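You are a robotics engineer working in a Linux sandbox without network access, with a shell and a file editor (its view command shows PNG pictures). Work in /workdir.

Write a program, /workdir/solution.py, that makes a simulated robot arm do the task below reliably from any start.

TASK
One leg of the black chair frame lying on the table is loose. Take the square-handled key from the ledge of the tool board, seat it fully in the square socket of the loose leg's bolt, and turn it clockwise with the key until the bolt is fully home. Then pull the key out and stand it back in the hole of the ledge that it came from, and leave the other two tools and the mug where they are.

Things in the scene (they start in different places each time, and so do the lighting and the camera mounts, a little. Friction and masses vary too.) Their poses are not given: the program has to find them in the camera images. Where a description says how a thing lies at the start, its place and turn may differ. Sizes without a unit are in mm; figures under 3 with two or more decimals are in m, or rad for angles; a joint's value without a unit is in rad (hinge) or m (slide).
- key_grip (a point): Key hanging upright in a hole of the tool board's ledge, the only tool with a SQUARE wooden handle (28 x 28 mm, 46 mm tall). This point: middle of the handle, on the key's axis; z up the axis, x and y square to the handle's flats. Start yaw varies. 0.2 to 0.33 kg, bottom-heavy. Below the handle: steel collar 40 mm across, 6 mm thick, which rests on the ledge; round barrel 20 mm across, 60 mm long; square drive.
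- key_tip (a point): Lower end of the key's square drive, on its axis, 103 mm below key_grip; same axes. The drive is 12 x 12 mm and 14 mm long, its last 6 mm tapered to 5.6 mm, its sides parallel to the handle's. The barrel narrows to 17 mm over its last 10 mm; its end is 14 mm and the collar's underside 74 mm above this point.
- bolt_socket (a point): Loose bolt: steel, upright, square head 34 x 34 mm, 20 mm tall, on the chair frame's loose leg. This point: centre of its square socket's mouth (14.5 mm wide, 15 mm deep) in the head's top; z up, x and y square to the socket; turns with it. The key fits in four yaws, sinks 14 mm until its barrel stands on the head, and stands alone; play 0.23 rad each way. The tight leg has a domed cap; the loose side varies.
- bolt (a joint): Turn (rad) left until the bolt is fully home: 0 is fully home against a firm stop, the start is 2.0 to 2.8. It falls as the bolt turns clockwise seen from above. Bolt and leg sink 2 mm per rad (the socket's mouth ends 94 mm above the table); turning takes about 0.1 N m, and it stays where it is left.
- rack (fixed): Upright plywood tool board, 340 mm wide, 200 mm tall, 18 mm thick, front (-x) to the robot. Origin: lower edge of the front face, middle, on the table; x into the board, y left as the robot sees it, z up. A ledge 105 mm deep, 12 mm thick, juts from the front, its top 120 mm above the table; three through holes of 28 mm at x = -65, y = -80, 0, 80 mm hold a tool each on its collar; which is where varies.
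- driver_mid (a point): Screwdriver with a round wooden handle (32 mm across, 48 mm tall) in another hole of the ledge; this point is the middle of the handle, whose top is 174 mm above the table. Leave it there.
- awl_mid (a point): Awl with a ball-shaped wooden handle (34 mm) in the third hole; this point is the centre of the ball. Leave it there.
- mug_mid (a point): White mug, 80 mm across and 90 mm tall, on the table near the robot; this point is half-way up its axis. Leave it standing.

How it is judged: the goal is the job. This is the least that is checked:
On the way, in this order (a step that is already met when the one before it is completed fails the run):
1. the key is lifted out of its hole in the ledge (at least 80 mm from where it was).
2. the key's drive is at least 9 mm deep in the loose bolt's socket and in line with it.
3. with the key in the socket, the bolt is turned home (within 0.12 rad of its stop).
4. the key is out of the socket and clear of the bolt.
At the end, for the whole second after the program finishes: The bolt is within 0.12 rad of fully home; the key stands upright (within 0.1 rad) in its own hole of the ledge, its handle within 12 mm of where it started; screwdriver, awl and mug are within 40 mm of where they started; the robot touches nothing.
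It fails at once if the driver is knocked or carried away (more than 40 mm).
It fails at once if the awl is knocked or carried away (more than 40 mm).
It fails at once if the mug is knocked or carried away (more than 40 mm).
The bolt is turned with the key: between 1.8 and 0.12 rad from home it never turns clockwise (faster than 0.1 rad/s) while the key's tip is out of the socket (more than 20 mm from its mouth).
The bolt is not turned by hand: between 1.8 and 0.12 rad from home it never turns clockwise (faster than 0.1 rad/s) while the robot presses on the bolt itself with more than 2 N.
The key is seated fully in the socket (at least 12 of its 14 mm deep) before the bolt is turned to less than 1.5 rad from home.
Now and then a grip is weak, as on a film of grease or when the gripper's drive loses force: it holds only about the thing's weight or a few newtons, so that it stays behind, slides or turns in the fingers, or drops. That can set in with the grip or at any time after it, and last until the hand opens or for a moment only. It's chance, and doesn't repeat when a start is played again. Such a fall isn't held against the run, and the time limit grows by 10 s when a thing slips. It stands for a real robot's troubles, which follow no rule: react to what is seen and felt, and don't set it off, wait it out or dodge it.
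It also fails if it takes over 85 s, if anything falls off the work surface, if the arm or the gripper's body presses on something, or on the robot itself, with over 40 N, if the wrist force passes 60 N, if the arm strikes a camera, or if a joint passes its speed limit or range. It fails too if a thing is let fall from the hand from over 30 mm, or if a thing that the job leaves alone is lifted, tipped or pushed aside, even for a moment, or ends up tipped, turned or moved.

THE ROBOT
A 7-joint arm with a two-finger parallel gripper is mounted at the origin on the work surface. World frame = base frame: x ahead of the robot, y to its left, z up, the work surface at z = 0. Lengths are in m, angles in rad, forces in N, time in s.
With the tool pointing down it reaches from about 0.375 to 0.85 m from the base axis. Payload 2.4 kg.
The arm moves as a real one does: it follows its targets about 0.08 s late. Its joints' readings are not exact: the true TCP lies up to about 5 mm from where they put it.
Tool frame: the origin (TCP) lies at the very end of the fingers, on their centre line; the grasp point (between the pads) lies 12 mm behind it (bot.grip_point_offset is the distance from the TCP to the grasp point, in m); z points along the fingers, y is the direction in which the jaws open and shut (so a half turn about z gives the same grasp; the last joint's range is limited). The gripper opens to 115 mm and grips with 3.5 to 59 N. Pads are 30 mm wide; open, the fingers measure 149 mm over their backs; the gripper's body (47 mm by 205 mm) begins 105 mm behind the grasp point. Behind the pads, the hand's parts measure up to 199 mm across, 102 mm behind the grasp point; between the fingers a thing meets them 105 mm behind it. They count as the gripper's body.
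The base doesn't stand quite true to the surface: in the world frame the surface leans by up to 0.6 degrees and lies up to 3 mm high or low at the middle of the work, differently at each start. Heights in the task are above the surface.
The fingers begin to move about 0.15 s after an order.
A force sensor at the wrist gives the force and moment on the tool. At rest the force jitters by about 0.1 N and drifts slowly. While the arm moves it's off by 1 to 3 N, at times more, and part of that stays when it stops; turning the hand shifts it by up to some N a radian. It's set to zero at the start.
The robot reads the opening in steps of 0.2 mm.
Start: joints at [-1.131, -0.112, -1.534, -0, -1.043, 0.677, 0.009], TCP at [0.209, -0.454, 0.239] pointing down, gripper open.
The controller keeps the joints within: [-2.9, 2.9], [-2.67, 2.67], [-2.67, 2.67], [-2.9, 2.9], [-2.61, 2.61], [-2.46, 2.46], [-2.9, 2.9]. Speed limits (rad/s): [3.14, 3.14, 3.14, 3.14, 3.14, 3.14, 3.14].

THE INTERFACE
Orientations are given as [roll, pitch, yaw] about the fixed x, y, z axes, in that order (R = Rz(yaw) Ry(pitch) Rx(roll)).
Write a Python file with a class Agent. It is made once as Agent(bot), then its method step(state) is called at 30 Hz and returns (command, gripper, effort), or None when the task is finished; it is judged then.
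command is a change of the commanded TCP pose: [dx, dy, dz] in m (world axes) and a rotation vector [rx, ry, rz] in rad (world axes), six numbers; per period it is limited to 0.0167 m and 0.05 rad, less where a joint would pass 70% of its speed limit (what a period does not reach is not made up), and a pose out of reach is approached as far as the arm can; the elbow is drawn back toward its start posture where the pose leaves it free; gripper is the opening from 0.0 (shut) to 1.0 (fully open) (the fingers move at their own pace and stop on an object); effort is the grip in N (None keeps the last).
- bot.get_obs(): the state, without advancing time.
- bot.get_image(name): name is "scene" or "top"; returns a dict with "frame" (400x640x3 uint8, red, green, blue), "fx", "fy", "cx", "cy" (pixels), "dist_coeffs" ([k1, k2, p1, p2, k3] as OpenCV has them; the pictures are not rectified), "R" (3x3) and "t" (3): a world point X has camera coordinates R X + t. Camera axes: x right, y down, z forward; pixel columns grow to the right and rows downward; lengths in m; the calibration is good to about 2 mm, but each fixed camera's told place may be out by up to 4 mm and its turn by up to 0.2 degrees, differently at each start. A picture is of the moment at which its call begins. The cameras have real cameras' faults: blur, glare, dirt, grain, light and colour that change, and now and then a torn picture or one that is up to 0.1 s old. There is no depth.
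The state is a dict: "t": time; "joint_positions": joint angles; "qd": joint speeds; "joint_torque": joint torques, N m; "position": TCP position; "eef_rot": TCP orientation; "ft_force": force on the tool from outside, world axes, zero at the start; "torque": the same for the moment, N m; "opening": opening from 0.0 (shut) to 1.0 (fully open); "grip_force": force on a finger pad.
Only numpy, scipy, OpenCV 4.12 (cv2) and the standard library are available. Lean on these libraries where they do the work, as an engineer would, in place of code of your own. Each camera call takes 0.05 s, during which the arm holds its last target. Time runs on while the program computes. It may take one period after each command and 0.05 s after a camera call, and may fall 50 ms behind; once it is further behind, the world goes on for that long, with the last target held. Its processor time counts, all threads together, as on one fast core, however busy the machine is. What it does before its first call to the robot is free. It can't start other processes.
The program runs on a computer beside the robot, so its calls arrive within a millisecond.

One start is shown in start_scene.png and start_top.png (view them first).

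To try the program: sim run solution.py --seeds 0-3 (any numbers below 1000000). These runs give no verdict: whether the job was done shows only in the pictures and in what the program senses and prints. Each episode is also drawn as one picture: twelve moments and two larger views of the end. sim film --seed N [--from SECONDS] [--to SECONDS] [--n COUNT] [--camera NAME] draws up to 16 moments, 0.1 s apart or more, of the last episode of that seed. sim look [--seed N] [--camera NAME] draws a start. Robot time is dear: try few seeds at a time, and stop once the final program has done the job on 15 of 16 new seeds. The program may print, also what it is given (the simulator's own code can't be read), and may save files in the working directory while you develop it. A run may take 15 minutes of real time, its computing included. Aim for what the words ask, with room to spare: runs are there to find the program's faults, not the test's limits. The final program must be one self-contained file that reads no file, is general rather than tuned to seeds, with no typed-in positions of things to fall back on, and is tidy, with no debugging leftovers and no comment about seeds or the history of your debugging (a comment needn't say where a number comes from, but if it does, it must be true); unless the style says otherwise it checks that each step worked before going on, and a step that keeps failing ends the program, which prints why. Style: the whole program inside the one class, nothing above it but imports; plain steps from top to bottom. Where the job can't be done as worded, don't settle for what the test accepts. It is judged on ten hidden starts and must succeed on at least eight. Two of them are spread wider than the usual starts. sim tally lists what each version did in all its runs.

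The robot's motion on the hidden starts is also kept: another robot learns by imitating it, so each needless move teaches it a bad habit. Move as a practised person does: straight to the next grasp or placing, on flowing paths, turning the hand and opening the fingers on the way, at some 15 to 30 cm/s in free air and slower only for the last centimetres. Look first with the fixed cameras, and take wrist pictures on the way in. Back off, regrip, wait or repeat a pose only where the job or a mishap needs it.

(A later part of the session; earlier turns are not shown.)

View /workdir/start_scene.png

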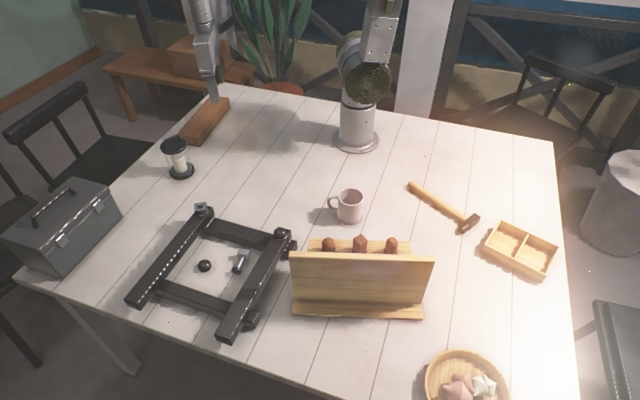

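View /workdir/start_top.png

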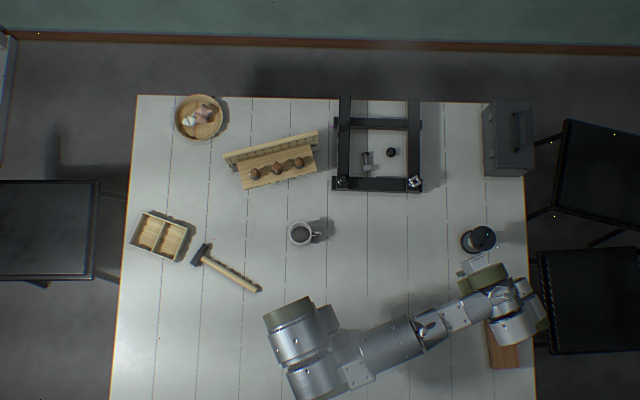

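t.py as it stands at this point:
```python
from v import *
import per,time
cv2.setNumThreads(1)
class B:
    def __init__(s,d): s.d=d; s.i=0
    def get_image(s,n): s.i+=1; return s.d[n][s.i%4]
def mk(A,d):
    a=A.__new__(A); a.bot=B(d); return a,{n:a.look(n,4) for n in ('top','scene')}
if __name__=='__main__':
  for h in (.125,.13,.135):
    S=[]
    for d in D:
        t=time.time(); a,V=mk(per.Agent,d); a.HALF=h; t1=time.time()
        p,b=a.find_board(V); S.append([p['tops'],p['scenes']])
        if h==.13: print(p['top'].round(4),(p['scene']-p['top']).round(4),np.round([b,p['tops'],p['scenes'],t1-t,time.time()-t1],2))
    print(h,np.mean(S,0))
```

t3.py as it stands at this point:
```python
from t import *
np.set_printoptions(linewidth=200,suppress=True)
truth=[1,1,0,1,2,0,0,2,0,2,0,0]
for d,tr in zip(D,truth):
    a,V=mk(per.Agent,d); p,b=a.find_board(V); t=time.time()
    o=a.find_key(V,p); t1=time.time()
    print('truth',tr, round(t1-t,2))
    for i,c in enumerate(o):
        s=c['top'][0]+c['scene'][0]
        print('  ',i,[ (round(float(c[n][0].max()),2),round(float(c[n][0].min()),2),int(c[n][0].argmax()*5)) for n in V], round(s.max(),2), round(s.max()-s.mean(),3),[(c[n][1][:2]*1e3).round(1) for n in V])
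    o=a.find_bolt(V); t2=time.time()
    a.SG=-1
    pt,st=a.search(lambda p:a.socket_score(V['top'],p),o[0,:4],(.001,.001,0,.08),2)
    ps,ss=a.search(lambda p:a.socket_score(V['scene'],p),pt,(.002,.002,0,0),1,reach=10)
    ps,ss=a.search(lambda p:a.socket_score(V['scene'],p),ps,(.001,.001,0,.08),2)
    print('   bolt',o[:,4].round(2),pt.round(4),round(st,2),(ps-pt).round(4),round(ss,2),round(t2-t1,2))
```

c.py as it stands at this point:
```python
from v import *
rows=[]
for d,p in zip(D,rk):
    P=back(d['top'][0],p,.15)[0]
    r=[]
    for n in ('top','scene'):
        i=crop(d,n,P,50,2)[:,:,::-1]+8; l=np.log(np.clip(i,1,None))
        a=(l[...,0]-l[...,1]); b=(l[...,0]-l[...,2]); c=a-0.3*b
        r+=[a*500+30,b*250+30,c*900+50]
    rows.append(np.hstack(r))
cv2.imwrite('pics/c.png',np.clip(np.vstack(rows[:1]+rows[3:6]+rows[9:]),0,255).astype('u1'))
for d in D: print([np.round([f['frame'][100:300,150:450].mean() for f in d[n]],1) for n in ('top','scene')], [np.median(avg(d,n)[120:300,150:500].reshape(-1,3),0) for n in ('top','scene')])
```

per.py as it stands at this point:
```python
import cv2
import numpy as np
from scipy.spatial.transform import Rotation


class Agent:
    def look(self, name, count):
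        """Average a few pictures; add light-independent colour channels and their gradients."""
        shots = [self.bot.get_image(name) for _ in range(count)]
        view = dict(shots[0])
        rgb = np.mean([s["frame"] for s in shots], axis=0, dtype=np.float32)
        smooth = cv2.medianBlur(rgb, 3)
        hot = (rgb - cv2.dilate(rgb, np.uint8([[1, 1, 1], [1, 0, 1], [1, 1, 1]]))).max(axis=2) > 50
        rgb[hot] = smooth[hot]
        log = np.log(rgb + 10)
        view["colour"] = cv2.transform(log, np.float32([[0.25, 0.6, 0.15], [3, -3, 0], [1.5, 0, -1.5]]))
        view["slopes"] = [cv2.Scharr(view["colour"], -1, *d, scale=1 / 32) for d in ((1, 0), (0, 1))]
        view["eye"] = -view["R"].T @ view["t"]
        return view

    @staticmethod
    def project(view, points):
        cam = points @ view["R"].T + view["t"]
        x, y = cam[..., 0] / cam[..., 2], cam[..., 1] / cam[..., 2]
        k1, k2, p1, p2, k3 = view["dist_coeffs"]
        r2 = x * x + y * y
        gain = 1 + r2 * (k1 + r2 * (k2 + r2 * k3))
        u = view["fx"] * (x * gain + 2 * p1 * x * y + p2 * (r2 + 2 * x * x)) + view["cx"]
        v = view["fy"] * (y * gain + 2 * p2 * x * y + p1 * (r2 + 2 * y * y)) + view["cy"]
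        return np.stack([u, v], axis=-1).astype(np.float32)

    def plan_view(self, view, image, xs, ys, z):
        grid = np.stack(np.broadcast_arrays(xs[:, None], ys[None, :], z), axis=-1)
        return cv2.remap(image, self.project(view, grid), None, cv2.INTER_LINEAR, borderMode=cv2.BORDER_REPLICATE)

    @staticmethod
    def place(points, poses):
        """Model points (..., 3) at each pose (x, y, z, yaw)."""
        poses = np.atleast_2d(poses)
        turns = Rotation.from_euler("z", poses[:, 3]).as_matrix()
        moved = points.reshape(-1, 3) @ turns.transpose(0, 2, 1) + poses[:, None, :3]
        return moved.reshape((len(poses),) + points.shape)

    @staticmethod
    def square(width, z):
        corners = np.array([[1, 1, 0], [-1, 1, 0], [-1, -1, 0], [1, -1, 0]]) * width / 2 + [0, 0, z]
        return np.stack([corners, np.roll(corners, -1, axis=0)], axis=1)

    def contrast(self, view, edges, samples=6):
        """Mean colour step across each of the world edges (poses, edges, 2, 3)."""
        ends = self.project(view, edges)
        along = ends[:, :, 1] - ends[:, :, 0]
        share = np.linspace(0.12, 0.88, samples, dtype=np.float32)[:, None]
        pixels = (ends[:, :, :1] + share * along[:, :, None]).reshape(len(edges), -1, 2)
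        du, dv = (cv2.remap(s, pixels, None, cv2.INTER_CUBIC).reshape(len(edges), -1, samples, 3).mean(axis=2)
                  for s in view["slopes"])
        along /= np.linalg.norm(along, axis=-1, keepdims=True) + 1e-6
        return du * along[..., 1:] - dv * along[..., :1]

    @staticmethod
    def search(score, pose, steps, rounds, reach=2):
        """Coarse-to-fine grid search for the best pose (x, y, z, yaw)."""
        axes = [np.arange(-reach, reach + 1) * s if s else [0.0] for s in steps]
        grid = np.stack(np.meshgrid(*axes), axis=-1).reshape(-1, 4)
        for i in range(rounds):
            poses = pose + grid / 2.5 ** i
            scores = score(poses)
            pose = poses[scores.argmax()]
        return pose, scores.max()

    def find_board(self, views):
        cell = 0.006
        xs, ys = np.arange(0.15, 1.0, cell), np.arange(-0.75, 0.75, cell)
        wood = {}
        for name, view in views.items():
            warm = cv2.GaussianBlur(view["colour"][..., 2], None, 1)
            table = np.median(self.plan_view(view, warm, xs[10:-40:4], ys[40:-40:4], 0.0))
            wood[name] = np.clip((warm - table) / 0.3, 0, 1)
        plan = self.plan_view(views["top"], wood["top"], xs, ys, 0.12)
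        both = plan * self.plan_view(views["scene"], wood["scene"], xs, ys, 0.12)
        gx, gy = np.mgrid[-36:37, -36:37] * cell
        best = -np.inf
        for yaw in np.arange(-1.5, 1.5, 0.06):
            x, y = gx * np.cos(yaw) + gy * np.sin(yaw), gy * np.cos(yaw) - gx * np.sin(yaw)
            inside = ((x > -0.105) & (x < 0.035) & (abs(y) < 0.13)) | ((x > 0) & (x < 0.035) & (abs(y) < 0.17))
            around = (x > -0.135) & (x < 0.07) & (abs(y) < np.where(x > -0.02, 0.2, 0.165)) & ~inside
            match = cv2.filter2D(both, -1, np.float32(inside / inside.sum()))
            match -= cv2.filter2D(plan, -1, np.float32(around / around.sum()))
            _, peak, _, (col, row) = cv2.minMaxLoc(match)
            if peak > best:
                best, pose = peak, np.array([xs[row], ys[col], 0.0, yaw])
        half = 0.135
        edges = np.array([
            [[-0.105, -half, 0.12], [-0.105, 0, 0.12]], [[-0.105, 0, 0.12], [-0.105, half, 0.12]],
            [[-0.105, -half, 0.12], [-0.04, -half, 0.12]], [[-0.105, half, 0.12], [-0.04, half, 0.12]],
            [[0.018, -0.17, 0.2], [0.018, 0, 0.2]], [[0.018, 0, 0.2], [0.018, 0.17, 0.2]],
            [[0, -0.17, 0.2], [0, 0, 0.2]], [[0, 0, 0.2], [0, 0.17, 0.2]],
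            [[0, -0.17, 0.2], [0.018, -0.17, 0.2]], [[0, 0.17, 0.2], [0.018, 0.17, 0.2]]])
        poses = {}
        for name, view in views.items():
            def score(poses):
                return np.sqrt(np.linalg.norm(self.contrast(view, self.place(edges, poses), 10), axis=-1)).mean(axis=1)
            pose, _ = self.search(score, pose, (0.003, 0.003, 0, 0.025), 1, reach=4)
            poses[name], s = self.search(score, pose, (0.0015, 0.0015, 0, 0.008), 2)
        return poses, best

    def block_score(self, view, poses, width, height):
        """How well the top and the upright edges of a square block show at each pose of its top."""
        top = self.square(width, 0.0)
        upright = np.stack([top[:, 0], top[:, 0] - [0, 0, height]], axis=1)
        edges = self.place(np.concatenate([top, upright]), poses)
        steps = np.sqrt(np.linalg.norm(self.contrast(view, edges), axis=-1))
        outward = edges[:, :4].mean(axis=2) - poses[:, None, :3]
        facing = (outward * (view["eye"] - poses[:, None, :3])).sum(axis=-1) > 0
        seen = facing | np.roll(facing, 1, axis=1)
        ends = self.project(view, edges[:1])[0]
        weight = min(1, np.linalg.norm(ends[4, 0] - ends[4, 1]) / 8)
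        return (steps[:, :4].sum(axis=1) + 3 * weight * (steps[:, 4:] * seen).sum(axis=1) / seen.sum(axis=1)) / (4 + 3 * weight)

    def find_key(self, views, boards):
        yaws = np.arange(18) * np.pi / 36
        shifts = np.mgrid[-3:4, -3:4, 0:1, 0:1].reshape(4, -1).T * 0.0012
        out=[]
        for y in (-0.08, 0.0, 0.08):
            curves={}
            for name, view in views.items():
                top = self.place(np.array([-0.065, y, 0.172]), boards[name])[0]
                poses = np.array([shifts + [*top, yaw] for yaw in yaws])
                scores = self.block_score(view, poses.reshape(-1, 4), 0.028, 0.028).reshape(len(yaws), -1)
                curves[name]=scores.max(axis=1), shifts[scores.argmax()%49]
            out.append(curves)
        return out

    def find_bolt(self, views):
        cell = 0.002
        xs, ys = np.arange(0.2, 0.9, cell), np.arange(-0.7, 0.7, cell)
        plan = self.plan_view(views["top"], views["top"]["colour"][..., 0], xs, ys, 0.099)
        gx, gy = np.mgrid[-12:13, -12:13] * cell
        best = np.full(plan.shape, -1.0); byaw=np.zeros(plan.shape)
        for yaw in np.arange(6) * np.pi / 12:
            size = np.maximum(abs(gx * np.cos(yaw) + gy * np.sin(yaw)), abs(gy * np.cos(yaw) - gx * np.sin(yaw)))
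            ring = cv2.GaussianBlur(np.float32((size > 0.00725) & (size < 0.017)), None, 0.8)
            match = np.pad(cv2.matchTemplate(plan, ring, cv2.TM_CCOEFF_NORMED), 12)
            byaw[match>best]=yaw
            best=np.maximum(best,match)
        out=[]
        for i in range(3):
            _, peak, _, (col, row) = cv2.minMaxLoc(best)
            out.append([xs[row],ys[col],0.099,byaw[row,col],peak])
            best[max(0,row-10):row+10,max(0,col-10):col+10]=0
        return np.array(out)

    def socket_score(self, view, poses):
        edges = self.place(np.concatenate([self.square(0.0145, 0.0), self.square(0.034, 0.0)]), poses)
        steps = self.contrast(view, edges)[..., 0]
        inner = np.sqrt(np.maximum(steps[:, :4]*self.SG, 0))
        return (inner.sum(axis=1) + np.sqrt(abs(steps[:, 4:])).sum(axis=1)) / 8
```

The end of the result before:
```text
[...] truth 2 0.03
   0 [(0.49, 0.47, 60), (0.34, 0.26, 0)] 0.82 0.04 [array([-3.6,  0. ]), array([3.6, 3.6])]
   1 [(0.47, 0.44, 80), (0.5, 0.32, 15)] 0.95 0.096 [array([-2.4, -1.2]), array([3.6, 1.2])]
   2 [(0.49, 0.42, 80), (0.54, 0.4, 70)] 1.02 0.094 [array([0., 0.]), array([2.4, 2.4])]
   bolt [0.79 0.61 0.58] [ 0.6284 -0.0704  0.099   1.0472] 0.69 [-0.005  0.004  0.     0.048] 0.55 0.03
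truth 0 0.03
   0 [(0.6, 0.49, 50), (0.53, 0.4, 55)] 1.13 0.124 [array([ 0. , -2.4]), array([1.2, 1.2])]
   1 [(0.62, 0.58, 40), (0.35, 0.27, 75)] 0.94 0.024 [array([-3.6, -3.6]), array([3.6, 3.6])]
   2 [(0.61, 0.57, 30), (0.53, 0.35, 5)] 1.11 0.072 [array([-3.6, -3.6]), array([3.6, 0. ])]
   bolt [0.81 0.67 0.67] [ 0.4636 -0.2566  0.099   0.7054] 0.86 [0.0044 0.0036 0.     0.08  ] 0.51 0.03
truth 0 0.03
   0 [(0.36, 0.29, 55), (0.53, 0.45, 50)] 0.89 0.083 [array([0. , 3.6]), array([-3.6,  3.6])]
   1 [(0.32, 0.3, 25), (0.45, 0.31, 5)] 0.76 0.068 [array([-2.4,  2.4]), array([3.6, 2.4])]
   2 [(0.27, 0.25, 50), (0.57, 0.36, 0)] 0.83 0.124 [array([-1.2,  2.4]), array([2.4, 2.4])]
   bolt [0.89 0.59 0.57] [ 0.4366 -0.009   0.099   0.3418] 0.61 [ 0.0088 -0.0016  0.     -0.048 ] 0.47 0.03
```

```bash
cd /workdir; cat >> per.py <<'E'

    @staticmethod
    def turned(*profile):
        """Points on a body of revolution, given as (radius, z) pairs."""
        angles = np.arange(16) * np.pi / 8
        return np.array([[r * np.cos(a), r * np.sin(a), z] for r, z in profile for a in angles])

    def match(self, view, centre, half, reach, shapes, front=(), behind=(), stride=1):
        """Slide drawn shapes over the picture around a world point and fit their colours.

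        A shape is a list of convex parts (world points), painted in order, each of one colour.
        `front` and `behind` are parts that stay put. Returns the misfit per shape and shift, and the shifts (px).
        """
        fine = 3
        corner = np.round(self.project(view, centre)).astype(int) - half
        size = 2 * np.array(half) + 1
        pad = reach * stride

        def draw(part):
            pixels = (self.project(view, part) - corner + 0.5) * fine - 0.5 + pad
            canvas = np.zeros(size[::-1] * fine + 2 * pad, np.uint8)
            cv2.fillConvexPoly(canvas, cv2.convexHull(np.int32(pixels * 16)), 1, shift=4)
            return canvas

        def soften(mask):
            return cv2.GaussianBlur(np.float32(mask), None, 0.7 * fine)

        def sample(layers, shifts):
            return np.array([layers[:, pad + 1 - v::fine, pad + 1 - u::fine][:, :size[1], :size[0]] for u, v in shifts]).reshape(len(shifts), len(layers), -1)

        shifts = np.mgrid[-reach:reach + 1, -reach:reach + 1].reshape(2, -1).T * stride
        patch = cv2.getRectSubPix(view["colour"], tuple(size), tuple(np.float64(corner + half))).reshape(-1, 3)
        v, u = np.mgrid[-1:1:size[1] * 1j, -1:1:size[0] * 1j].reshape(2, -1)
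        ground = np.vstack([np.ones_like(u), u, v] + [sample(soften(draw(p))[None], [(0, 0)])[0] for p in behind]).astype(np.float32)
        free = np.ones(len(u), np.float32)
        for p in front:
            free *= sample(soften(draw(p))[None], [(0, 0)])[0, 0] < 0.05
        patch = (patch - patch.mean(axis=0)) * free[:, None]
        costs = []
        for shape in shapes:
            masks = [draw(p) for p in shape]
            cover = np.zeros_like(masks[0])
            layers = []
            for m in masks[::-1]:
                layers.append(soften(m > cover))
                cover |= m
            layers = sample(np.array(layers), shifts)
            total = layers.sum(axis=1, keepdims=True)
            body = layers[:, :-1].sum(axis=1, keepdims=True)
            basis = np.concatenate([layers, body * np.float32([u, v]), (1 - total) * ground], axis=1) * free
            normal = np.float64(basis @ basis.transpose(0, 2, 1)) + 1e-3 * np.eye(basis.shape[1])
            rhs = np.float64(basis @ patch)
            left = (patch ** 2).sum(axis=0) - (rhs * np.linalg.solve(normal, rhs)).sum(axis=1)
            costs.append(np.log(left) @ self.W)
        return np.array(costs), shifts / fine

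    def handle_parts(self, view, pose):
        """Collar and visible faces of the key, whose handle's middle is at pose."""
        top, bottom = (self.place(self.square(0.028 - self.SH, z), pose)[0] for z in (0.023, -0.023))
        sides = [np.vstack([a, b]) for a, b in zip(top, bottom) if (a.mean(axis=0) - top.mean(axis=(0, 1))) @ (view["eye"] - a[0]) > 0]
        return [self.turned((0.02, -0.029), (0.02, -0.023)) + pose[:3]] + sides + [top[:, 0]]

    def find_key(self, views, boards):
        yaws = np.arange(12) * np.pi / 24
        collar = self.turned((0.02, -0.029), (0.02, -0.023))
        driver = [collar, self.turned((0.0155, -0.023), (0.0155, 0.016), (0.009, 0.025)), self.turned((0.009, 0.025))]
        awl = [collar, self.turned(*[(0.0165 * np.cos(a), 0.0165 * np.sin(a) + self.BZ) for a in np.linspace(-1.4, 1.4, 9)])]
        ledge = np.array([[x, y, 0.12] for x in (-0.105, 0) for y in (-0.135, 0.135)])
        wall = np.array([[x, y, z] for x in (0, 0.018) for y in (-0.17, 0.17) for z in (0.0, 0.2)])
        out = []
        for y in (-0.08, 0.0, 0.08):
            res = {}
            for name, view in views.items():
                grip = self.place(np.array([-0.065, y, 0.149]), boards[name])[0]
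                shapes = [self.handle_parts(view, np.append(grip, yaw)) for yaw in yaws] + [[p + grip for p in s] for s in (driver, awl)]
                half, front = ((9, 9), []) if name == "top" else ((12, 14), [self.place(wall, boards[name])[0]])
                costs, shifts = self.match(view, grip, half, 3, shapes, front, [self.place(ledge, boards[name])[0]])
                res[name] = costs.min(axis=1), shifts[costs.argmin(axis=1)]
            out.append(res)
        return out
E
cat > t3.py <<'E'
from t import *
import sys,itertools
np.set_printoptions(linewidth=200,suppress=True)
truth=[1,1,0,1,2,0,0,2,0,2,0,0]
for W,BZ,SH in [((1,1,1),-.004,.001),((1,1,1),-.007,.001),((1,1,1),-.001,.001),((.3,1,.5),-.004,.001),((1,1,1),-.004,.000)]:
  M=[];tot=0
  for d,tr in zip(D,truth):
    a,V=mk(per.Agent,d); p,b=a.find_board(V); t=time.time(); a.W=np.array(W);a.BZ=BZ;a.SH=SH
    o=a.find_key(V,p); t1=time.time()
    C={n:np.array([[r[n][0][:12].min(),r[n][0][12],r[n][0][13]] for r in o]) for n in V}
    mm=[]
    for c in (C['top'],C['scene'],C['top']+C['scene']):
        s=np.array([min(c[k,0]+c[i,1]+c[j,2] for i,j in itertools.permutations([x for x in range(3) if x!=k])) for k in range(3)])
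        mm.append(np.delete(s,tr).min()-s[tr])
    tot+=c.min(1).sum()
    M.append(mm); r=o[tr]
    if (W,BZ,SH)==((1,1,1),-.004,.001):print(np.round(mm,2),round(t1-t,2),[(r[n][0][:12].argmin()*7.5,np.ptp(r[n][0][:12]).round(2),r[n][1][r[n][0][:12].argmin()].round(1)) for n in V])
  print(W,BZ,SH,np.min(M,0),np.mean(M,0),tot)
E
OMP_NUM_THREADS=1 python3 t3.py | sed 's/np.float64//g;s/array//g'
```

```text
[0.19 0.82 1.01] 0.1 [((15.0), (0.3), ([-1. , -0.3])), ((30.0), (1.67), ([0.7, 0.3]))]
[1.76 1.18 2.9 ] 0.1 [((52.5), (1.75), ([-1. , -0.3])), ((52.5), (1.66), ([0.3, 0.3]))]
[-0.27  1.94  1.97] 0.1 [((45.0), (0.39), ([-0.3, -0.7])), ((45.0), (2.07), ([0.3, 0.7]))]
[0.93 1.64 2.57] 0.1 [((30.0), (1.14), ([-0.7, -1. ])), ((45.0), (1.03), ([0.7, 0. ]))]
[-0.15  1.82  1.67] 0.1 [((60.0), (0.99), ([1. , 0.7])), ((67.5), (0.95), ([-1.,  1.]))]
[0.29 1.66 1.98] 0.1 [((82.5), (0.51), ([-1. , -0.7])), ((0.0), (1.72), ([-0.7,  0. ]))]
[0.22 1.18 1.49] 0.1 [((15.0), (0.87), ([ 0.3, -0.7])), ((7.5), (3.6), ([-1. ,  0.3]))]
[0.45 0.71 1.16] 0.1 [((7.5), (0.59), ([-1. , -0.3])), ((15.0), (2.89), ([-0.3,  0.7]))]
[-0.18  0.71  0.27] 0.09 [((52.5), (0.16), ([0.3, 1. ])), ((22.5), (1.2), ([-0.3,  0.7]))]
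[0.96 0.6  1.63] 0.09 [((75.0), (0.79), ([-0.3, -0.7])), ((75.0), (1.86), ([0.7, 1. ]))]
[0.02 1.79 1.81] 0.11 [((52.5), (0.69), ([1., 1.])), ((52.5), (2.01), ([0.7, 1. ]))]
[ 1.54 -0.16  1.39] 0.11 [((60.0), (1.53), ([-0.7, -0.3])), ((82.5), (0.59), ([ 1., -1.]))]
(1, 1, 1) -0.004 0.001 [-0.27188159 -0.16278948  0.27168764] [0.48052788 1.15682635 1.65420339] 367.5090485159011
(1, 1, 1) -0.007 0.001 [-0.27188159 -0.16278948  0.27168764] [0.4850367  1.15682635 1.65420339] 371.05885935712615
(1, 1, 1) -0.001 0.001 [-0.27188159 -0.16278948  0.27168764] [0.48224115 1.15682635 1.65420339] 367.0566616247139
(0.3, 1, 0.5) -0.004 0.001 [-0.19017694 -0.10788915  0.2039298 ] [0.27490844 0.76451286 1.03547099] 201.9596191394116
(1, 1, 1) -0.004 0.0 [-0.23949539 -0.25030875  0.24563128] [0.53745304 1.08676137 1.6667336 ] 371.1013266517921
```

```bash
cd /workdir; python3 - <<'E'
s=open('per.py').read()
s=s.replace("self.turned((0.0155, -0.023), (0.0155, 0.016), (0.009, 0.025)), self.turned((0.009, 0.025))","self.turned((self.R0, -0.023), (self.R1, self.Z1), (self.R2, self.Z2)), self.turned((self.R2, self.Z2))")
s=s.replace("0.0165","self.RB").replace("0.7 * fine","self.BL[view['fx']>450] * fine").replace("half, 3, shapes","half, 5, shapes").replace("for z in (0.023, -0.023))","for z in (self.ZT, -0.023))")
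s=s.replace("collar = self.turned((0.02, -0.029), (0.02, -0.023))","collar = self.turned((self.RC, -0.029), (self.RC, -0.023))").replace("[self.turned((0.02, -0.029), (0.02, -0.023))","[self.turned((self.RC, -0.029), (self.RC, -0.023))")
open('per.py','w').write(s)
E
cat > t3.py <<'E'
from t import *
import sys,itertools
np.set_printoptions(linewidth=200,suppress=True)
truth=[1,1,0,1,2,0,0,2,0,2,0,0]
S=[]
for d in D:
    a,V=mk(per.Agent,d); p,b=a.find_board(V); S.append((a,V,p))
def ev(P,pr=False):
  M=[];tot=0
  for (a,V,p),tr in zip(S,truth):
    a.__dict__.update(P); a.W=np.ones(3); a.BL=(P['B0'],P['B1']); t=time.time()
    o=a.find_key(V,p); t1=time.time()
    C={n:np.array([[r[n][0][:12].min(),r[n][0][12],r[n][0][13]] for r in o]) for n in V}
    mm=[]
    for c in (C['top'],C['scene'],C['top']+C['scene']):
        s=np.array([min(c[k,0]+c[i,1]+c[j,2] for i,j in itertools.permutations([x for x in range(3) if x!=k])) for k in range(3)])
        mm.append(np.delete(s,tr).min()-s[tr])
    tot+=s[tr]
    M.append(mm); r=o[tr]
    if pr:print(np.round(mm,2),round(t1-t,2),[(r[n][0][:12].argmin()*7.5,np.ptp(r[n][0][:12]).round(2),r[n][1][r[n][0][:12].argmin()].round(1)) for n in V])
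  if pr: print(P,np.min(M,0),np.mean(M,0),tot)
  return tot
P=dict(R0=.0155,R1=.0155,Z1=.016,R2=.009,Z2=.025,RB=.0165,BZ=-.002,SH=.001,ZT=.023,RC=.02,B0=.7,B1=.7)
b=ev(P,1)
for it in range(2):
  for k in P:
    st=.12 if k in('B0','B1') else .002 if 'Z' in k else .001
    for sg in (1,-1):
        ok=False
        while True:
            Q=dict(P);Q[k]=round(P[k]+sg*st,4);c=ev(Q)
            if c<b:b,P,ok=c,Q,True
            else:break
        if ok:break
ev(P,1)
E
OMP_NUM_THREADS=1 python3 t3.py | sed 's/np.float64//g;s/array//g'
```

```text
[0.24 0.84 1.08] 0.23 [((22.5), (0.45), ([-1.7, -0.3])), ((30.0), (1.67), ([0.7, 0.3]))]
[1.82 1.09 2.9 ] 0.24 [((52.5), (1.75), ([-1. , -0.3])), ((60.0), (1.64), ([0.3, 0. ]))]
[-0.2   1.81  1.84] 0.24 [((45.0), (0.5), ([0. , 1.7])), ((45.0), (2.06), ([0.3, 0.7]))]
[0.93 1.31 2.24] 0.23 [((30.0), (1.14), ([-0.7, -1. ])), ((45.0), (1.03), ([0.7, 0. ]))]
[0.12 1.38 1.5 ] 0.24 [((60.0), (0.99), ([1. , 0.7])), ((60.0), (0.92), ([-0.7,  1.3]))]
[0.03 1.46 1.49] 0.22 [((82.5), (0.51), ([-1. , -0.7])), ((0.0), (1.69), ([-0.7,  0. ]))]
[0.28 1.4  1.71] 0.22 [((15.0), (0.87), ([ 0.3, -0.7])), ((15.0), (3.71), ([-1.3,  0.3]))]
[0.49 0.49 0.98] 0.21 [((7.5), (0.59), ([-1. , -0.3])), ((15.0), (2.83), ([-0.3,  0.7]))]
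[-0.07  0.54  0.34] 0.24 [((52.5), (0.25), ([0.3, 1.7])), ((22.5), (1.2), ([-0.3,  0.7]))]
[0.85 0.48 1.53] 0.22 [((75.0), (0.79), ([-0.3, -0.7])), ((75.0), (1.86), ([0.7, 1. ]))]
[0.26 1.43 1.69] 0.23 [((45.0), (0.81), ([1. , 1.7])), ((52.5), (2.01), ([0.7, 1. ]))]
[1.55 0.17 1.72] 0.23 [((60.0), (1.53), ([-0.7, -0.3])), ((67.5), (0.79), ([ 1.7, -0.3]))]
{'R0': 0.0155, 'R1': 0.0155, 'Z1': 0.016, 'R2': 0.009, 'Z2': 0.025, 'RB': 0.0165, 'BZ': -0.002, 'SH': 0.001, 'ZT': 0.023, 'RC': 0.02, 'B0': 0.7, 'B1': 0.7} [-0.20056998  0.16644527  0.33830931] [0.52418583 1.0332359  1.58492012] 364.7964696462804
[0.44 2.08 2.52] 0.28 [((37.5), (0.57), ([-1.3,  0. ])), ((30.0), (1.93), ([0., 0.]))]
[1.82 2.26 4.08] 0.24 [((52.5), (1.52), ([-1.,  0.])), ((45.0), (2.49), ([ 0. , -0.3]))]
[0.22 1.74 2.06] 0.28 [((45.0), (0.53), ([-0.3,  0. ])), ((45.0), (1.94), ([0. , 0.7]))]
[0.86 2.61 3.47] 0.27 [((37.5), (0.98), ([-0.7, -0.7])), ((37.5), (1.09), ([ 0.3, -0.7]))]
[0.52 1.01 1.53] 0.27 [((67.5), (0.83), ([-1. , -0.3])), ((60.0), (0.89), ([-1.,  1.]))]
[0.05 1.32 1.36] 0.25 [((0.0), (0.36), ([-1.,  0.])), ((0.0), (1.56), ([-0.7,  0. ]))]
[0.71 3.1  3.81] 0.27 [((15.0), (0.89), ([ 0.7, -0.3])), ((15.0), (4.01), ([-1. ,  0.3]))]
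[0.72 1.89 2.73] 0.25 [((7.5), (0.51), ([-0.7, -0.3])), ((22.5), (1.82), ([0. , 0.3]))]
[0.04 2.18 2.35] 0.25 [((22.5), (0.12), ([ 0.7, -0.7])), ((30.0), (1.81), ([-0.3,  0. ]))]
[0.72 0.14 0.87] 0.25 [((75.0), (0.73), ([ 0. , -0.3])), ((75.0), (1.28), ([0.3, 0.3]))]
[0.9  3.74 4.74] 0.24 [((45.0), (0.59), ([1.7, 1.7])), ((52.5), (2.8), ([0. , 0.3]))]
[0.63 0.52 1.15] 0.23 [((60.0), (1.05), ([-0.3,  0. ])), ((45.0), (0.83), ([ 1.3, -1.7]))]
{'R0': 0.0115, 'R1': 0.0145, 'Z1': 0.006, 'R2': 0.01, 'Z2': 0.021, 'RB': 0.0165, 'BZ': -0.006, 'SH': 0.004, 'ZT': 0.023, 'RC': 0.018, 'B0': 1.18, 'B1': 0.7} [0.03624929 0.14358193 0.8671013 ] [0.63654249 1.88323268 2.55574593] 330.49319199360565
```

```bash
cd /workdir; cat > c.py <<'E'
from t import *
rows=[]
for i in (4,5,9,11,10,6):
    d=D[i];a,V=mk(per.Agent,d); p,b=a.find_board(V); r=[]
    for y in (-.08,0,.08):
        c=a.place(np.array([-.065,y,.149]),p['scene'])[0]
        u=np.round(a.project(V['scene'],c))
        q=cv2.getRectSubPix(V['scene']['colour'],(25,29),tuple(map(float,u)))
        r.append(cv2.resize(cv2.getRectSubPix(avg(d,'scene'),(25,29),tuple(map(float,u)))[:,:,::-1],None,fx=8,fy=8,interpolation=cv2.INTER_CUBIC))
        for k in (1,2):
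            r.append(cv2.cvtColor(cv2.resize(cv2.normalize(q[...,k],None,0,255,cv2.NORM_MINMAX),None,fx=8,fy=8,interpolation=cv2.INTER_CUBIC),cv2.COLOR_GRAY2BGR))
    rows.append(np.hstack(r))
cv2.imwrite('pics/c.png',np.clip(np.vstack(rows),0,255).astype('u1'))
# chromatic aberration
for n in ('top','scene'):
  for d in D[:6]:
    im=avg(d,n); o=[]
    for k in (0,2):
        f=lambda x: (lambda l:l-cv2.GaussianBlur(l,None,3))(np.log(x+10))
        _,w=cv2.findTransformECC(f(im[...,1]),f(im[...,k]),np.eye(2,3,dtype='f4'),cv2.MOTION_AFFINE,(3,30,1e-6),None,3)
        o.append([w[0,0]-1,w[1,1]-1,*(w@[320,200,1]-[320,200])])
    print(n,np.round(o,4).tolist())
E
python3 c.py
```

View /workdir/pics/c.png

```text
top [[0.0036, 0.0035, 0.0023, -0.0037], [-0.0041, -0.0041, -0.0141, -0.0228]]
top [[0.0036, 0.0036, 0.0119, -0.0174], [-0.0041, -0.0044, -0.0212, -0.0412]]
top [[0.0036, 0.0032, -0.044, 0.0198], [-0.004, -0.0041, 0.0009, -0.0171]]
top [[0.0037, 0.0033, -0.0066, 0.0023], [-0.0039, -0.0043, -0.0184, -0.0438]]
top [[0.0035, 0.0035, -0.006, -0.0031], [-0.0043, -0.0043, -0.0004, -0.0093]]
top [[0.0036, 0.0032, -0.0112, 0.0242], [-0.0042, -0.0041, -0.0041, -0.0174]]
scene [[0.0002, 0.0003, -0.0021, 0.0166], [-0.0008, -0.0009, 0.0017, -0.0235]]
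scene [[0.0002, 0.0002, 0.0018, -0.013], [-0.0008, -0.0008, 0.003, 0.0024]]
scene [[0.0002, 0.0001, -0.0049, 0.0081], [-0.0009, -0.0008, 0.0057, -0.0151]]
scene [[0.0002, 0.0001, -0.0036, -0.0036], [-0.0008, -0.0008, 0.0042, -0.0088]]
scene [[0.0002, 0.0001, -0.0016, 0.0065], [-0.0009, -0.001, 0.0011, -0.0205]]
scene [[0.0002, 0.0003, -0.0026, 0.0041], [-0.0009, -0.0009, 0.0108, -0.0138]]
```

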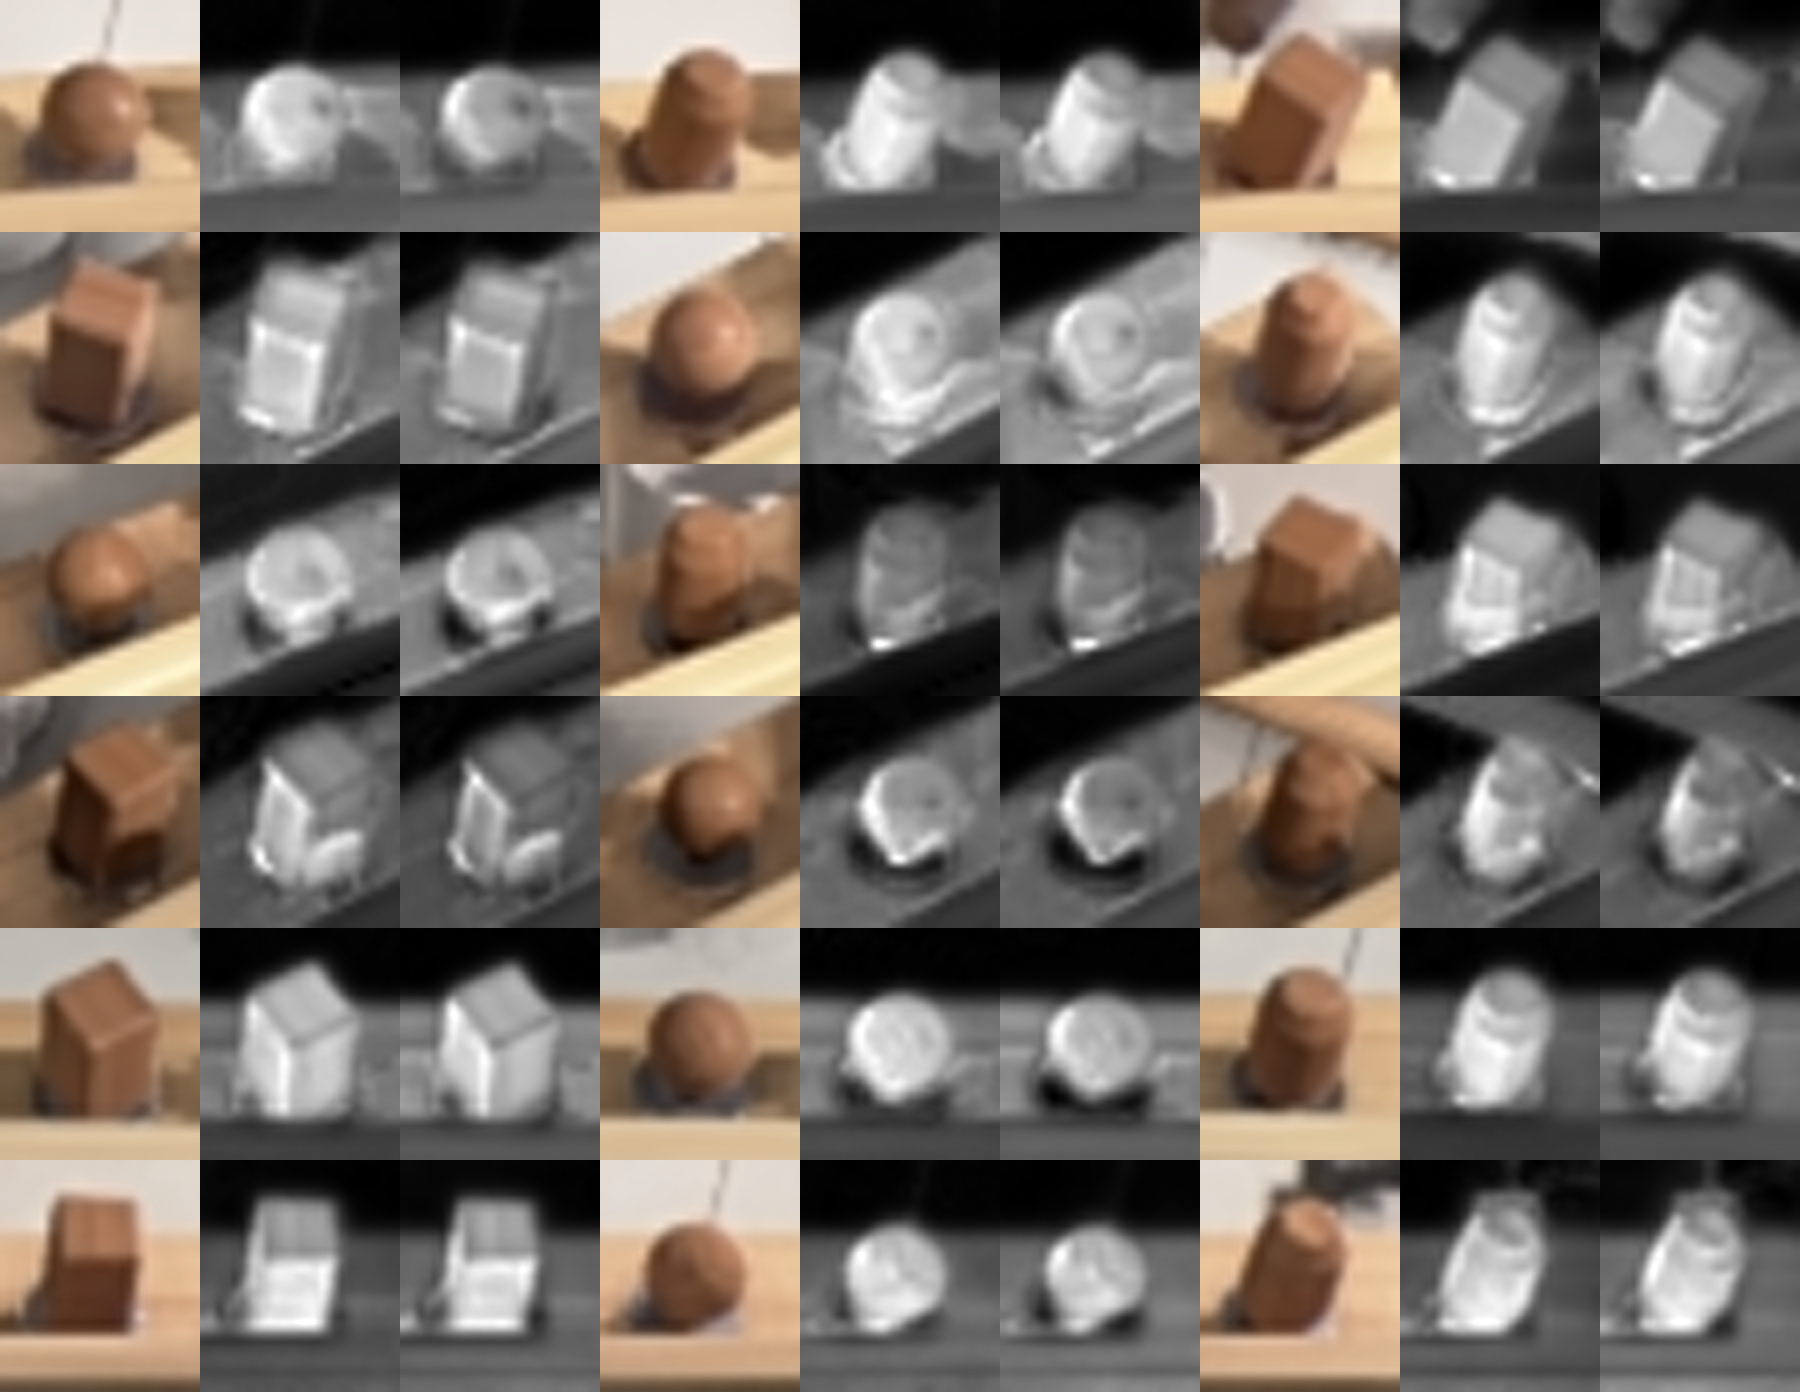

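```bash
cd /workdir; python3 - <<'E'
s=open('per.py').read()
s=s.replace("""        log = np.log""","""        for channel, spread in zip((0, 2), {"top": (0.0036, -0.0042), "scene": (0.0002, -0.0009)}[name]):
            zoom = cv2.getRotationMatrix2D((320, 200), 0, 1 / (1 + spread))
            rgb[..., channel] = cv2.warpAffine(rgb[..., channel], zoom, (640, 400), flags=cv2.INTER_CUBIC, borderMode=cv2.BORDER_REPLICATE)
        rgb = np.maximum(rgb, 0)
        view["rgb"] = rgb
        log = np.log""").replace('getRectSubPix(view["colour"]','getRectSubPix(view["feat"]')
open('per.py','w').write(s)
s=open('t3.py').read()
s=s[:s.index('P=dict')]+'''
P=dict(R0=.013,R1=.0155,Z1=.010,R2=.010,Z2=.024,RB=.0165,BZ=-.006,SH=.002,ZT=.023,RC=.019,B0=.7,B1=.7)
def F(k,v):
    x=v['rgb'];R,G,B=x[...,0],x[...,1],x[...,2];L=.25*R+.6*G+.15*B
    return np.dstack({0:lambda:[v['colour']],1:lambda:[L,R-G,G-B],2:lambda:[L,R-1.2*G,R-B],3:lambda:[L,R-1.6*G+.6*B,(R-G)/(L+10)],4:lambda:[L,(R-G)/(L+10),(R-1.6*G+.6*B)/(L+10)],5:lambda:[L,R-1.6*G+.6*B,R-B],6:lambda:[np.sqrt(L),(R-1.5*G+.5*B)/np.sqrt(L+10),(R-B)/np.sqrt(L+10)]}[k]()).astype('f4')
for k in range(7):
    for a,V,p in S:
        for v in V.values(): v['feat']=F(k,v)
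    print('FEAT',k); ev(P,1)
'''
open('t4.py','w').write(s.replace("print(P,","print("))
E
OMP_NUM_THREADS=1 python3 t4.py | sed 's/np.float64//g;s/array//g;s/[()]//g'
```

```text
FEAT 0
[0.96 1.58 2.54] 0.23 [30.0, 1.41, [ 0. , -0.3], 30.0, 2.03, [0.7, 0.3]]
[2.36 1.87 4.44] 0.22 [52.5, 2.16, [ 0. , -0.7], 52.5, 2.03, [0.3, 0. ]]
[0.48 1.92 2.4 ] 0.25 [45.0, 0.84, [ 0. , -0.3], 45.0, 2.09, [0.3, 0.7]]
[1.49 2.07 3.56] 0.25 [30.0, 2.02, [ 0. , -0.3], 37.5, 0.65, [0.3, 0. ]]
[0.68 1.33 2.01] 0.23 [60.0, 1.57, [-0.3,  0. ], 60.0, 0.99, [-0.7,  1.3]]
[0.54 1.65 2.18] 0.23 [82.5, 0.4, [ 0. , -0.3], 0.0, 1.93, [-0.7,  0. ]]
[2.04 2.52 4.58] 0.23 [15.0, 2.09, [ 0. , -0.3], 15.0, 4.22, [-1. ,  0.3]]
[0.57 1.23 1.81] 0.23 [22.5, 0.61, [0., 0.], 15.0, 2.79, [0. , 0.7]]
[0.47 1.86 2.33] 0.22 [30.0, 0.98, [ 0. , -0.3], 22.5, 1.81, [-0.3,  0.7]]
[0.87 0.67 1.53] 0.23 [75.0, 1.01, [ 0. , -0.3], 75.0, 2.02, [0.7, 0.7]]
[1.18 2.45 3.63] 0.22 [45.0, 0.84, [0.7, 1. ], 52.5, 2.52, [0.3, 0.7]]
[1.88 0.59 2.49] 0.22 [52.5, 1.63, [0., 0.], 67.5, 0.78, [ 1.3, -0.7]]
[0.47298459 0.58654207 1.53425336] [1.12568491 1.64439735 2.79177743] 325.49406634646004
FEAT 1
[0.44 1.27 1.71] 0.24 [30.0, 0.57, [ 0. , -0.3], 30.0, 0.82, [0.3, 0. ]]
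[2.31 0.76 3.08] 0.24 [52.5, 1.61, [ 0. , -0.3], 52.5, 0.94, [0.3, 0. ]]
[0.69 1.59 2.29] 0.23 [45.0, 0.88, [ 0. , -0.3], 45.0, 1.47, [-0.3,  0.3]]
[1.72 1.01 2.73] 0.23 [30.0, 1.7, [-0.3, -0.3], 30.0, 0.74, [-0.3,  0. ]]
[0.52 1.19 1.72] 0.24 [60.0, 0.63, [0., 0.], 60.0, 0.83, [-1.,  1.]]
[1.07 1.46 2.53] 0.23 [82.5, 1.08, [ 0. , -0.3], 82.5, 1.01, [-0.3,  0. ]]
[0.95 2.09 3.04] 0.24 [15.0, 1.19, [-0.3, -0.7], 15.0, 2.54, [-1.,  0.]]
[0.51 2.15 2.66] 0.24 [22.5, 0.66, [0., 0.], 22.5, 1.67, [0. , 0.3]]
[0.35 1.17 1.51] 0.24 [30.0, 0.6, [ 0. , -0.3], 30.0, 0.68, [-0.3,  0. ]]
[1.18 0.54 1.71] 0.22 [75.0, 0.94, [ 0. , -0.3], 75.0, 0.95, [0.7, 1. ]]
[0.72 1.73 2.45] 0.22 [52.5, 0.85, [ 0. , -0.3], 52.5, 1.53, [0. , 0.3]]
[1.55 0.17 1.73] 0.24 [52.5, 1.17, [0., 0.], 52.5, 0.94, [ 1.3, -0.7]]
[0.34584393 0.17484954 1.51153888] [0.99977595 1.26178596 2.26242722] 2062.9449501937092
FEAT 2
[0.4 1.4 1.8] 0.27 [30.0, 0.59, [ 0. , -0.3], 30.0, 1.6, [0.3, 0. ]]
[1.98 1.28 3.31] 0.27 [52.5, 1.46, [ 0. , -0.3], 52.5, 1.45, [0.3, 0. ]]
[0.65 1.22 1.87] 0.26 [45.0, 0.89, [ 0. , -0.3], 45.0, 1.34, [0. , 0.3]]
[1.51 1.94 3.45] 0.27 [30.0, 1.46, [-0.3, -0.3], 30.0, 1.3, [-0.3,  0. ]]
[0.45 0.88 1.33] 0.28 [60.0, 0.77, [0. , 0.3], 60.0, 0.82, [-1.,  1.]]
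[0.76 1.35 2.11] 0.25 [82.5, 0.87, [ 0. , -0.3], 0.0, 1.11, [-0.3,  0. ]]
[1.19 2.77 3.97] 0.24 [15.0, 1.24, [ 0. , -0.7], 15.0, 3.77, [-1.,  0.]]
[0.49 2.55 3.04] 0.25 [22.5, 0.67, [0., 0.], 22.5, 2.07, [0. , 0.3]]
[0.45 2.17 2.62] 0.27 [30.0, 0.78, [ 0. , -0.3], 30.0, 1.93, [-0.3,  0.3]]
[1.35 0.91 2.26] 0.31 [75.0, 1.21, [ 0. , -0.3], 75.0, 1.49, [0.3, 0.7]]
[0.91 2.56 3.47] 0.29 [52.5, 1.04, [ 0. , -0.3], 52.5, 2.48, [0. , 0.3]]
[1.47 0.34 1.83] 0.32 [52.5, 1.19, [0., 0.], 52.5, 1.22, [ 1.3, -0.7]]
[0.40001539 0.33627701 1.33130411] [0.96830107 1.61284293 2.58745341] 2157.693328722363
FEAT 3
[0.63 1.79 2.43] 0.26 [30.0, 0.63, [ 0. , -0.3], 30.0, 1.86, [0.3, 0. ]]
[1.98 2.08 4.2 ] 0.26 [52.5, 1.6, [ 0. , -0.3], 52.5, 2.26, [0.3, 0. ]]
[0.11 1.91 2.02] 0.24 [37.5, 0.46, [0.3, 0. ], 45.0, 2.19, [0. , 0.3]]
[0.98 1.83 2.81] 0.26 [37.5, 1.24, [0., 0.], 30.0, 1.04, [-0.3,  0.3]]
[0.56 1.12 1.68] 0.26 [60.0, 1.01, [0. , 0.3], 60.0, 1.2, [-1. ,  0.7]]
[0.58 2.38 2.95] 0.27 [82.5, 0.47, [ 0.3, -0.3], 82.5, 1.8, [-0.3,  0. ]]
[1.13 2.56 3.69] 0.27 [15.0, 1.06, [ 0. , -0.3], 15.0, 3.77, [-1.,  0.]]
[0.62 1.32 1.94] 0.29 [22.5, 0.49, [0.3, 0. ], 15.0, 2.06, [-0.3,  0.3]]
[0.24 2.23 2.47] 0.28 [37.5, 0.62, [ 0.3, -0.3], 22.5, 1.93, [-0.3,  0.3]]
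[0.51 1.26 1.77] 0.26 [75.0, 0.53, [ 0. , -0.7], 75.0, 1.77, [0.3, 0.7]]
[0.87 2.49 3.36] 0.28 [52.5, 0.95, [ 0.3, -0.3], 52.5, 2.57, [0.3, 0.3]]
[1.15 0.68 1.9 ] 0.26 [52.5, 1.29, [0., 0.], 60.0, 1.26, [ 1.3, -0.7]]
[0.11258269 0.68291801 1.6816658 ] [0.77903153 1.80572839 2.60242729] 1357.8836608314787
FEAT 4
[0.66 1.74 2.4 ] 0.22 [30.0, 0.67, [ 0.3, -0.3], 30.0, 1.94, [0.3, 0.3]]
[1.76 2.83 4.71] 0.23 [52.5, 1.4, [ 0. , -0.3], 52.5, 2.84, [0.3, 0. ]]
[0.16 1.84 2.01] 0.25 [37.5, 0.47, [0.3, 0. ], 45.0, 2.04, [0. , 0.3]]
[0.9  1.82 2.73] 0.25 [30.0, 1.08, [0., 0.], 37.5, 0.39, [0. , 0.3]]
[0.52 1.03 1.56] 0.25 [60.0, 1.03, [0. , 0.3], 67.5, 1.21, [-1.,  1.]]
[0.49 1.43 1.92] 0.26 [0.0, 0.35, [ 0.7, -0.3], 0.0, 1.6, [-0.7,  0. ]]
[1.43 2.81 4.33] 0.25 [15.0, 1.52, [ 0. , -0.3], 15.0, 4.52, [-1.3,  0.3]]
[0.51 1.   1.5 ] 0.25 [30.0, 0.42, [0.7, 0. ], 15.0, 2.77, [-0.3,  0.7]]
[0.26 2.45 2.49] 0.23 [30.0, 0.41, [ 0.3, -0.3], 22.5, 2.56, [-0.7,  0.7]]
[0.48 0.64 1.11] 0.24 [75.0, 0.51, [ 0. , -0.7], 75.0, 2.04, [0.7, 0.7]]
[0.77 1.78 2.55] 0.31 [45.0, 0.73, [ 0. , -0.7], 52.5, 2.31, [0.3, 0.7]]
[1.16 0.83 2.06] 0.25 [52.5, 1.29, [ 0. , -0.3], 67.5, 0.92, [ 1.3, -0.7]]
[0.1618313  0.63731102 1.11401503] [0.75803521 1.68349941 2.4466423 ] 716.3246560588756
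FEAT 5
[0.45 1.73 2.18] 0.24 [30.0, 0.48, [ 0. , -0.3], 30.0, 1.32, [ 0.3, -0.3]]
[2.16 1.24 3.4 ] 0.22 [52.5, 1.54, [ 0. , -0.3], 52.5, 1.39, [0.3, 0. ]]
[0.58 1.95 2.53] 0.22 [45.0, 0.73, [ 0.3, -0.3], 45.0, 2.05, [-0.3,  0.3]]
[1.47 1.35 2.82] 0.23 [30.0, 1.4, [-0.3, -0.3], 30.0, 1.16, [-0.3,  0.3]]
[0.53 1.14 1.67] 0.24 [60.0, 0.61, [0., 0.], 60.0, 0.85, [-1. ,  0.7]]
[0.96 2.28 3.25] 0.24 [82.5, 0.9, [ 0. , -0.3], 82.5, 1.45, [0., 0.]]
[0.86 2.41 3.27] 0.23 [15.0, 0.96, [ 0. , -0.7], 15.0, 2.74, [-1.,  0.]]
[0.61 2.38 2.98] 0.22 [22.5, 0.6, [0., 0.], 22.5, 1.77, [0. , 0.3]]
[0.4  1.84 2.23] 0.22 [30.0, 0.64, [ 0. , -0.3], 30.0, 1.27, [-0.3,  0. ]]
[1.29 0.98 2.27] 0.24 [75.0, 1.03, [ 0. , -0.3], 75.0, 1.15, [0.3, 0.7]]
[0.94 2.39 3.33] 0.25 [52.5, 1.0, [ 0. , -0.3], 52.5, 2.23, [0. , 0.3]]
[1.25 0.43 1.71] 0.27 [52.5, 0.99, [0., 0.], 52.5, 1.16, [ 1.3, -0.7]]
[0.39527771 0.43034675 1.6681332 ] [0.95706725 1.67642175 2.63556387] 2101.8266500053624
FEAT 6
[0.71 1.57 2.28] 0.25 [30.0, 0.93, [ 0. , -0.3], 30.0, 1.75, [0.3, 0. ]]
[2.49 1.84 4.6 ] 0.25 [52.5, 1.91, [ 0. , -0.3], 52.5, 1.85, [0.3, 0. ]]
[0.7  1.22 1.92] 0.24 [45.0, 1.03, [ 0. , -0.3], 45.0, 1.81, [0. , 0.3]]
[1.42 2.32 3.74] 0.25 [30.0, 1.57, [-0.3, -0.3], 30.0, 1.57, [0., 0.]]
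[0.71 1.13 1.83] 0.25 [60.0, 1.05, [-0.3,  0. ], 67.5, 1.09, [-1.,  1.]]
[0.67 1.84 2.5 ] 0.23 [82.5, 0.94, [ 0. , -0.3], 82.5, 1.51, [-0.3,  0. ]]
[1.73 2.67 4.41] 0.21 [15.0, 1.63, [ 0. , -0.7], 15.0, 4.12, [-1. ,  0.3]]
[0.99 1.89 2.88] 0.2 [22.5, 1.1, [0., 0.], 15.0, 2.28, [0. , 0.3]]
[0.64 2.41 3.05] 0.21 [30.0, 1.2, [ 0. , -0.3], 22.5, 2.06, [-0.3,  0.3]]
[1.02 1.6  2.62] 0.22 [75.0, 0.97, [ 0. , -0.3], 75.0, 1.89, [0.3, 0.7]]
[1.11 2.36 3.47] 0.22 [52.5, 1.25, [ 0. , -0.3], 45.0, 2.48, [0. , 0.7]]
[1.4  0.73 2.2 ] 0.22 [52.5, 1.18, [0., 0.], 60.0, 1.65, [ 1., -1.]]
[0.64082185 0.7278993  1.83303511] [1.13212907 1.7966153  2.95853656] 956.4051191988347
```

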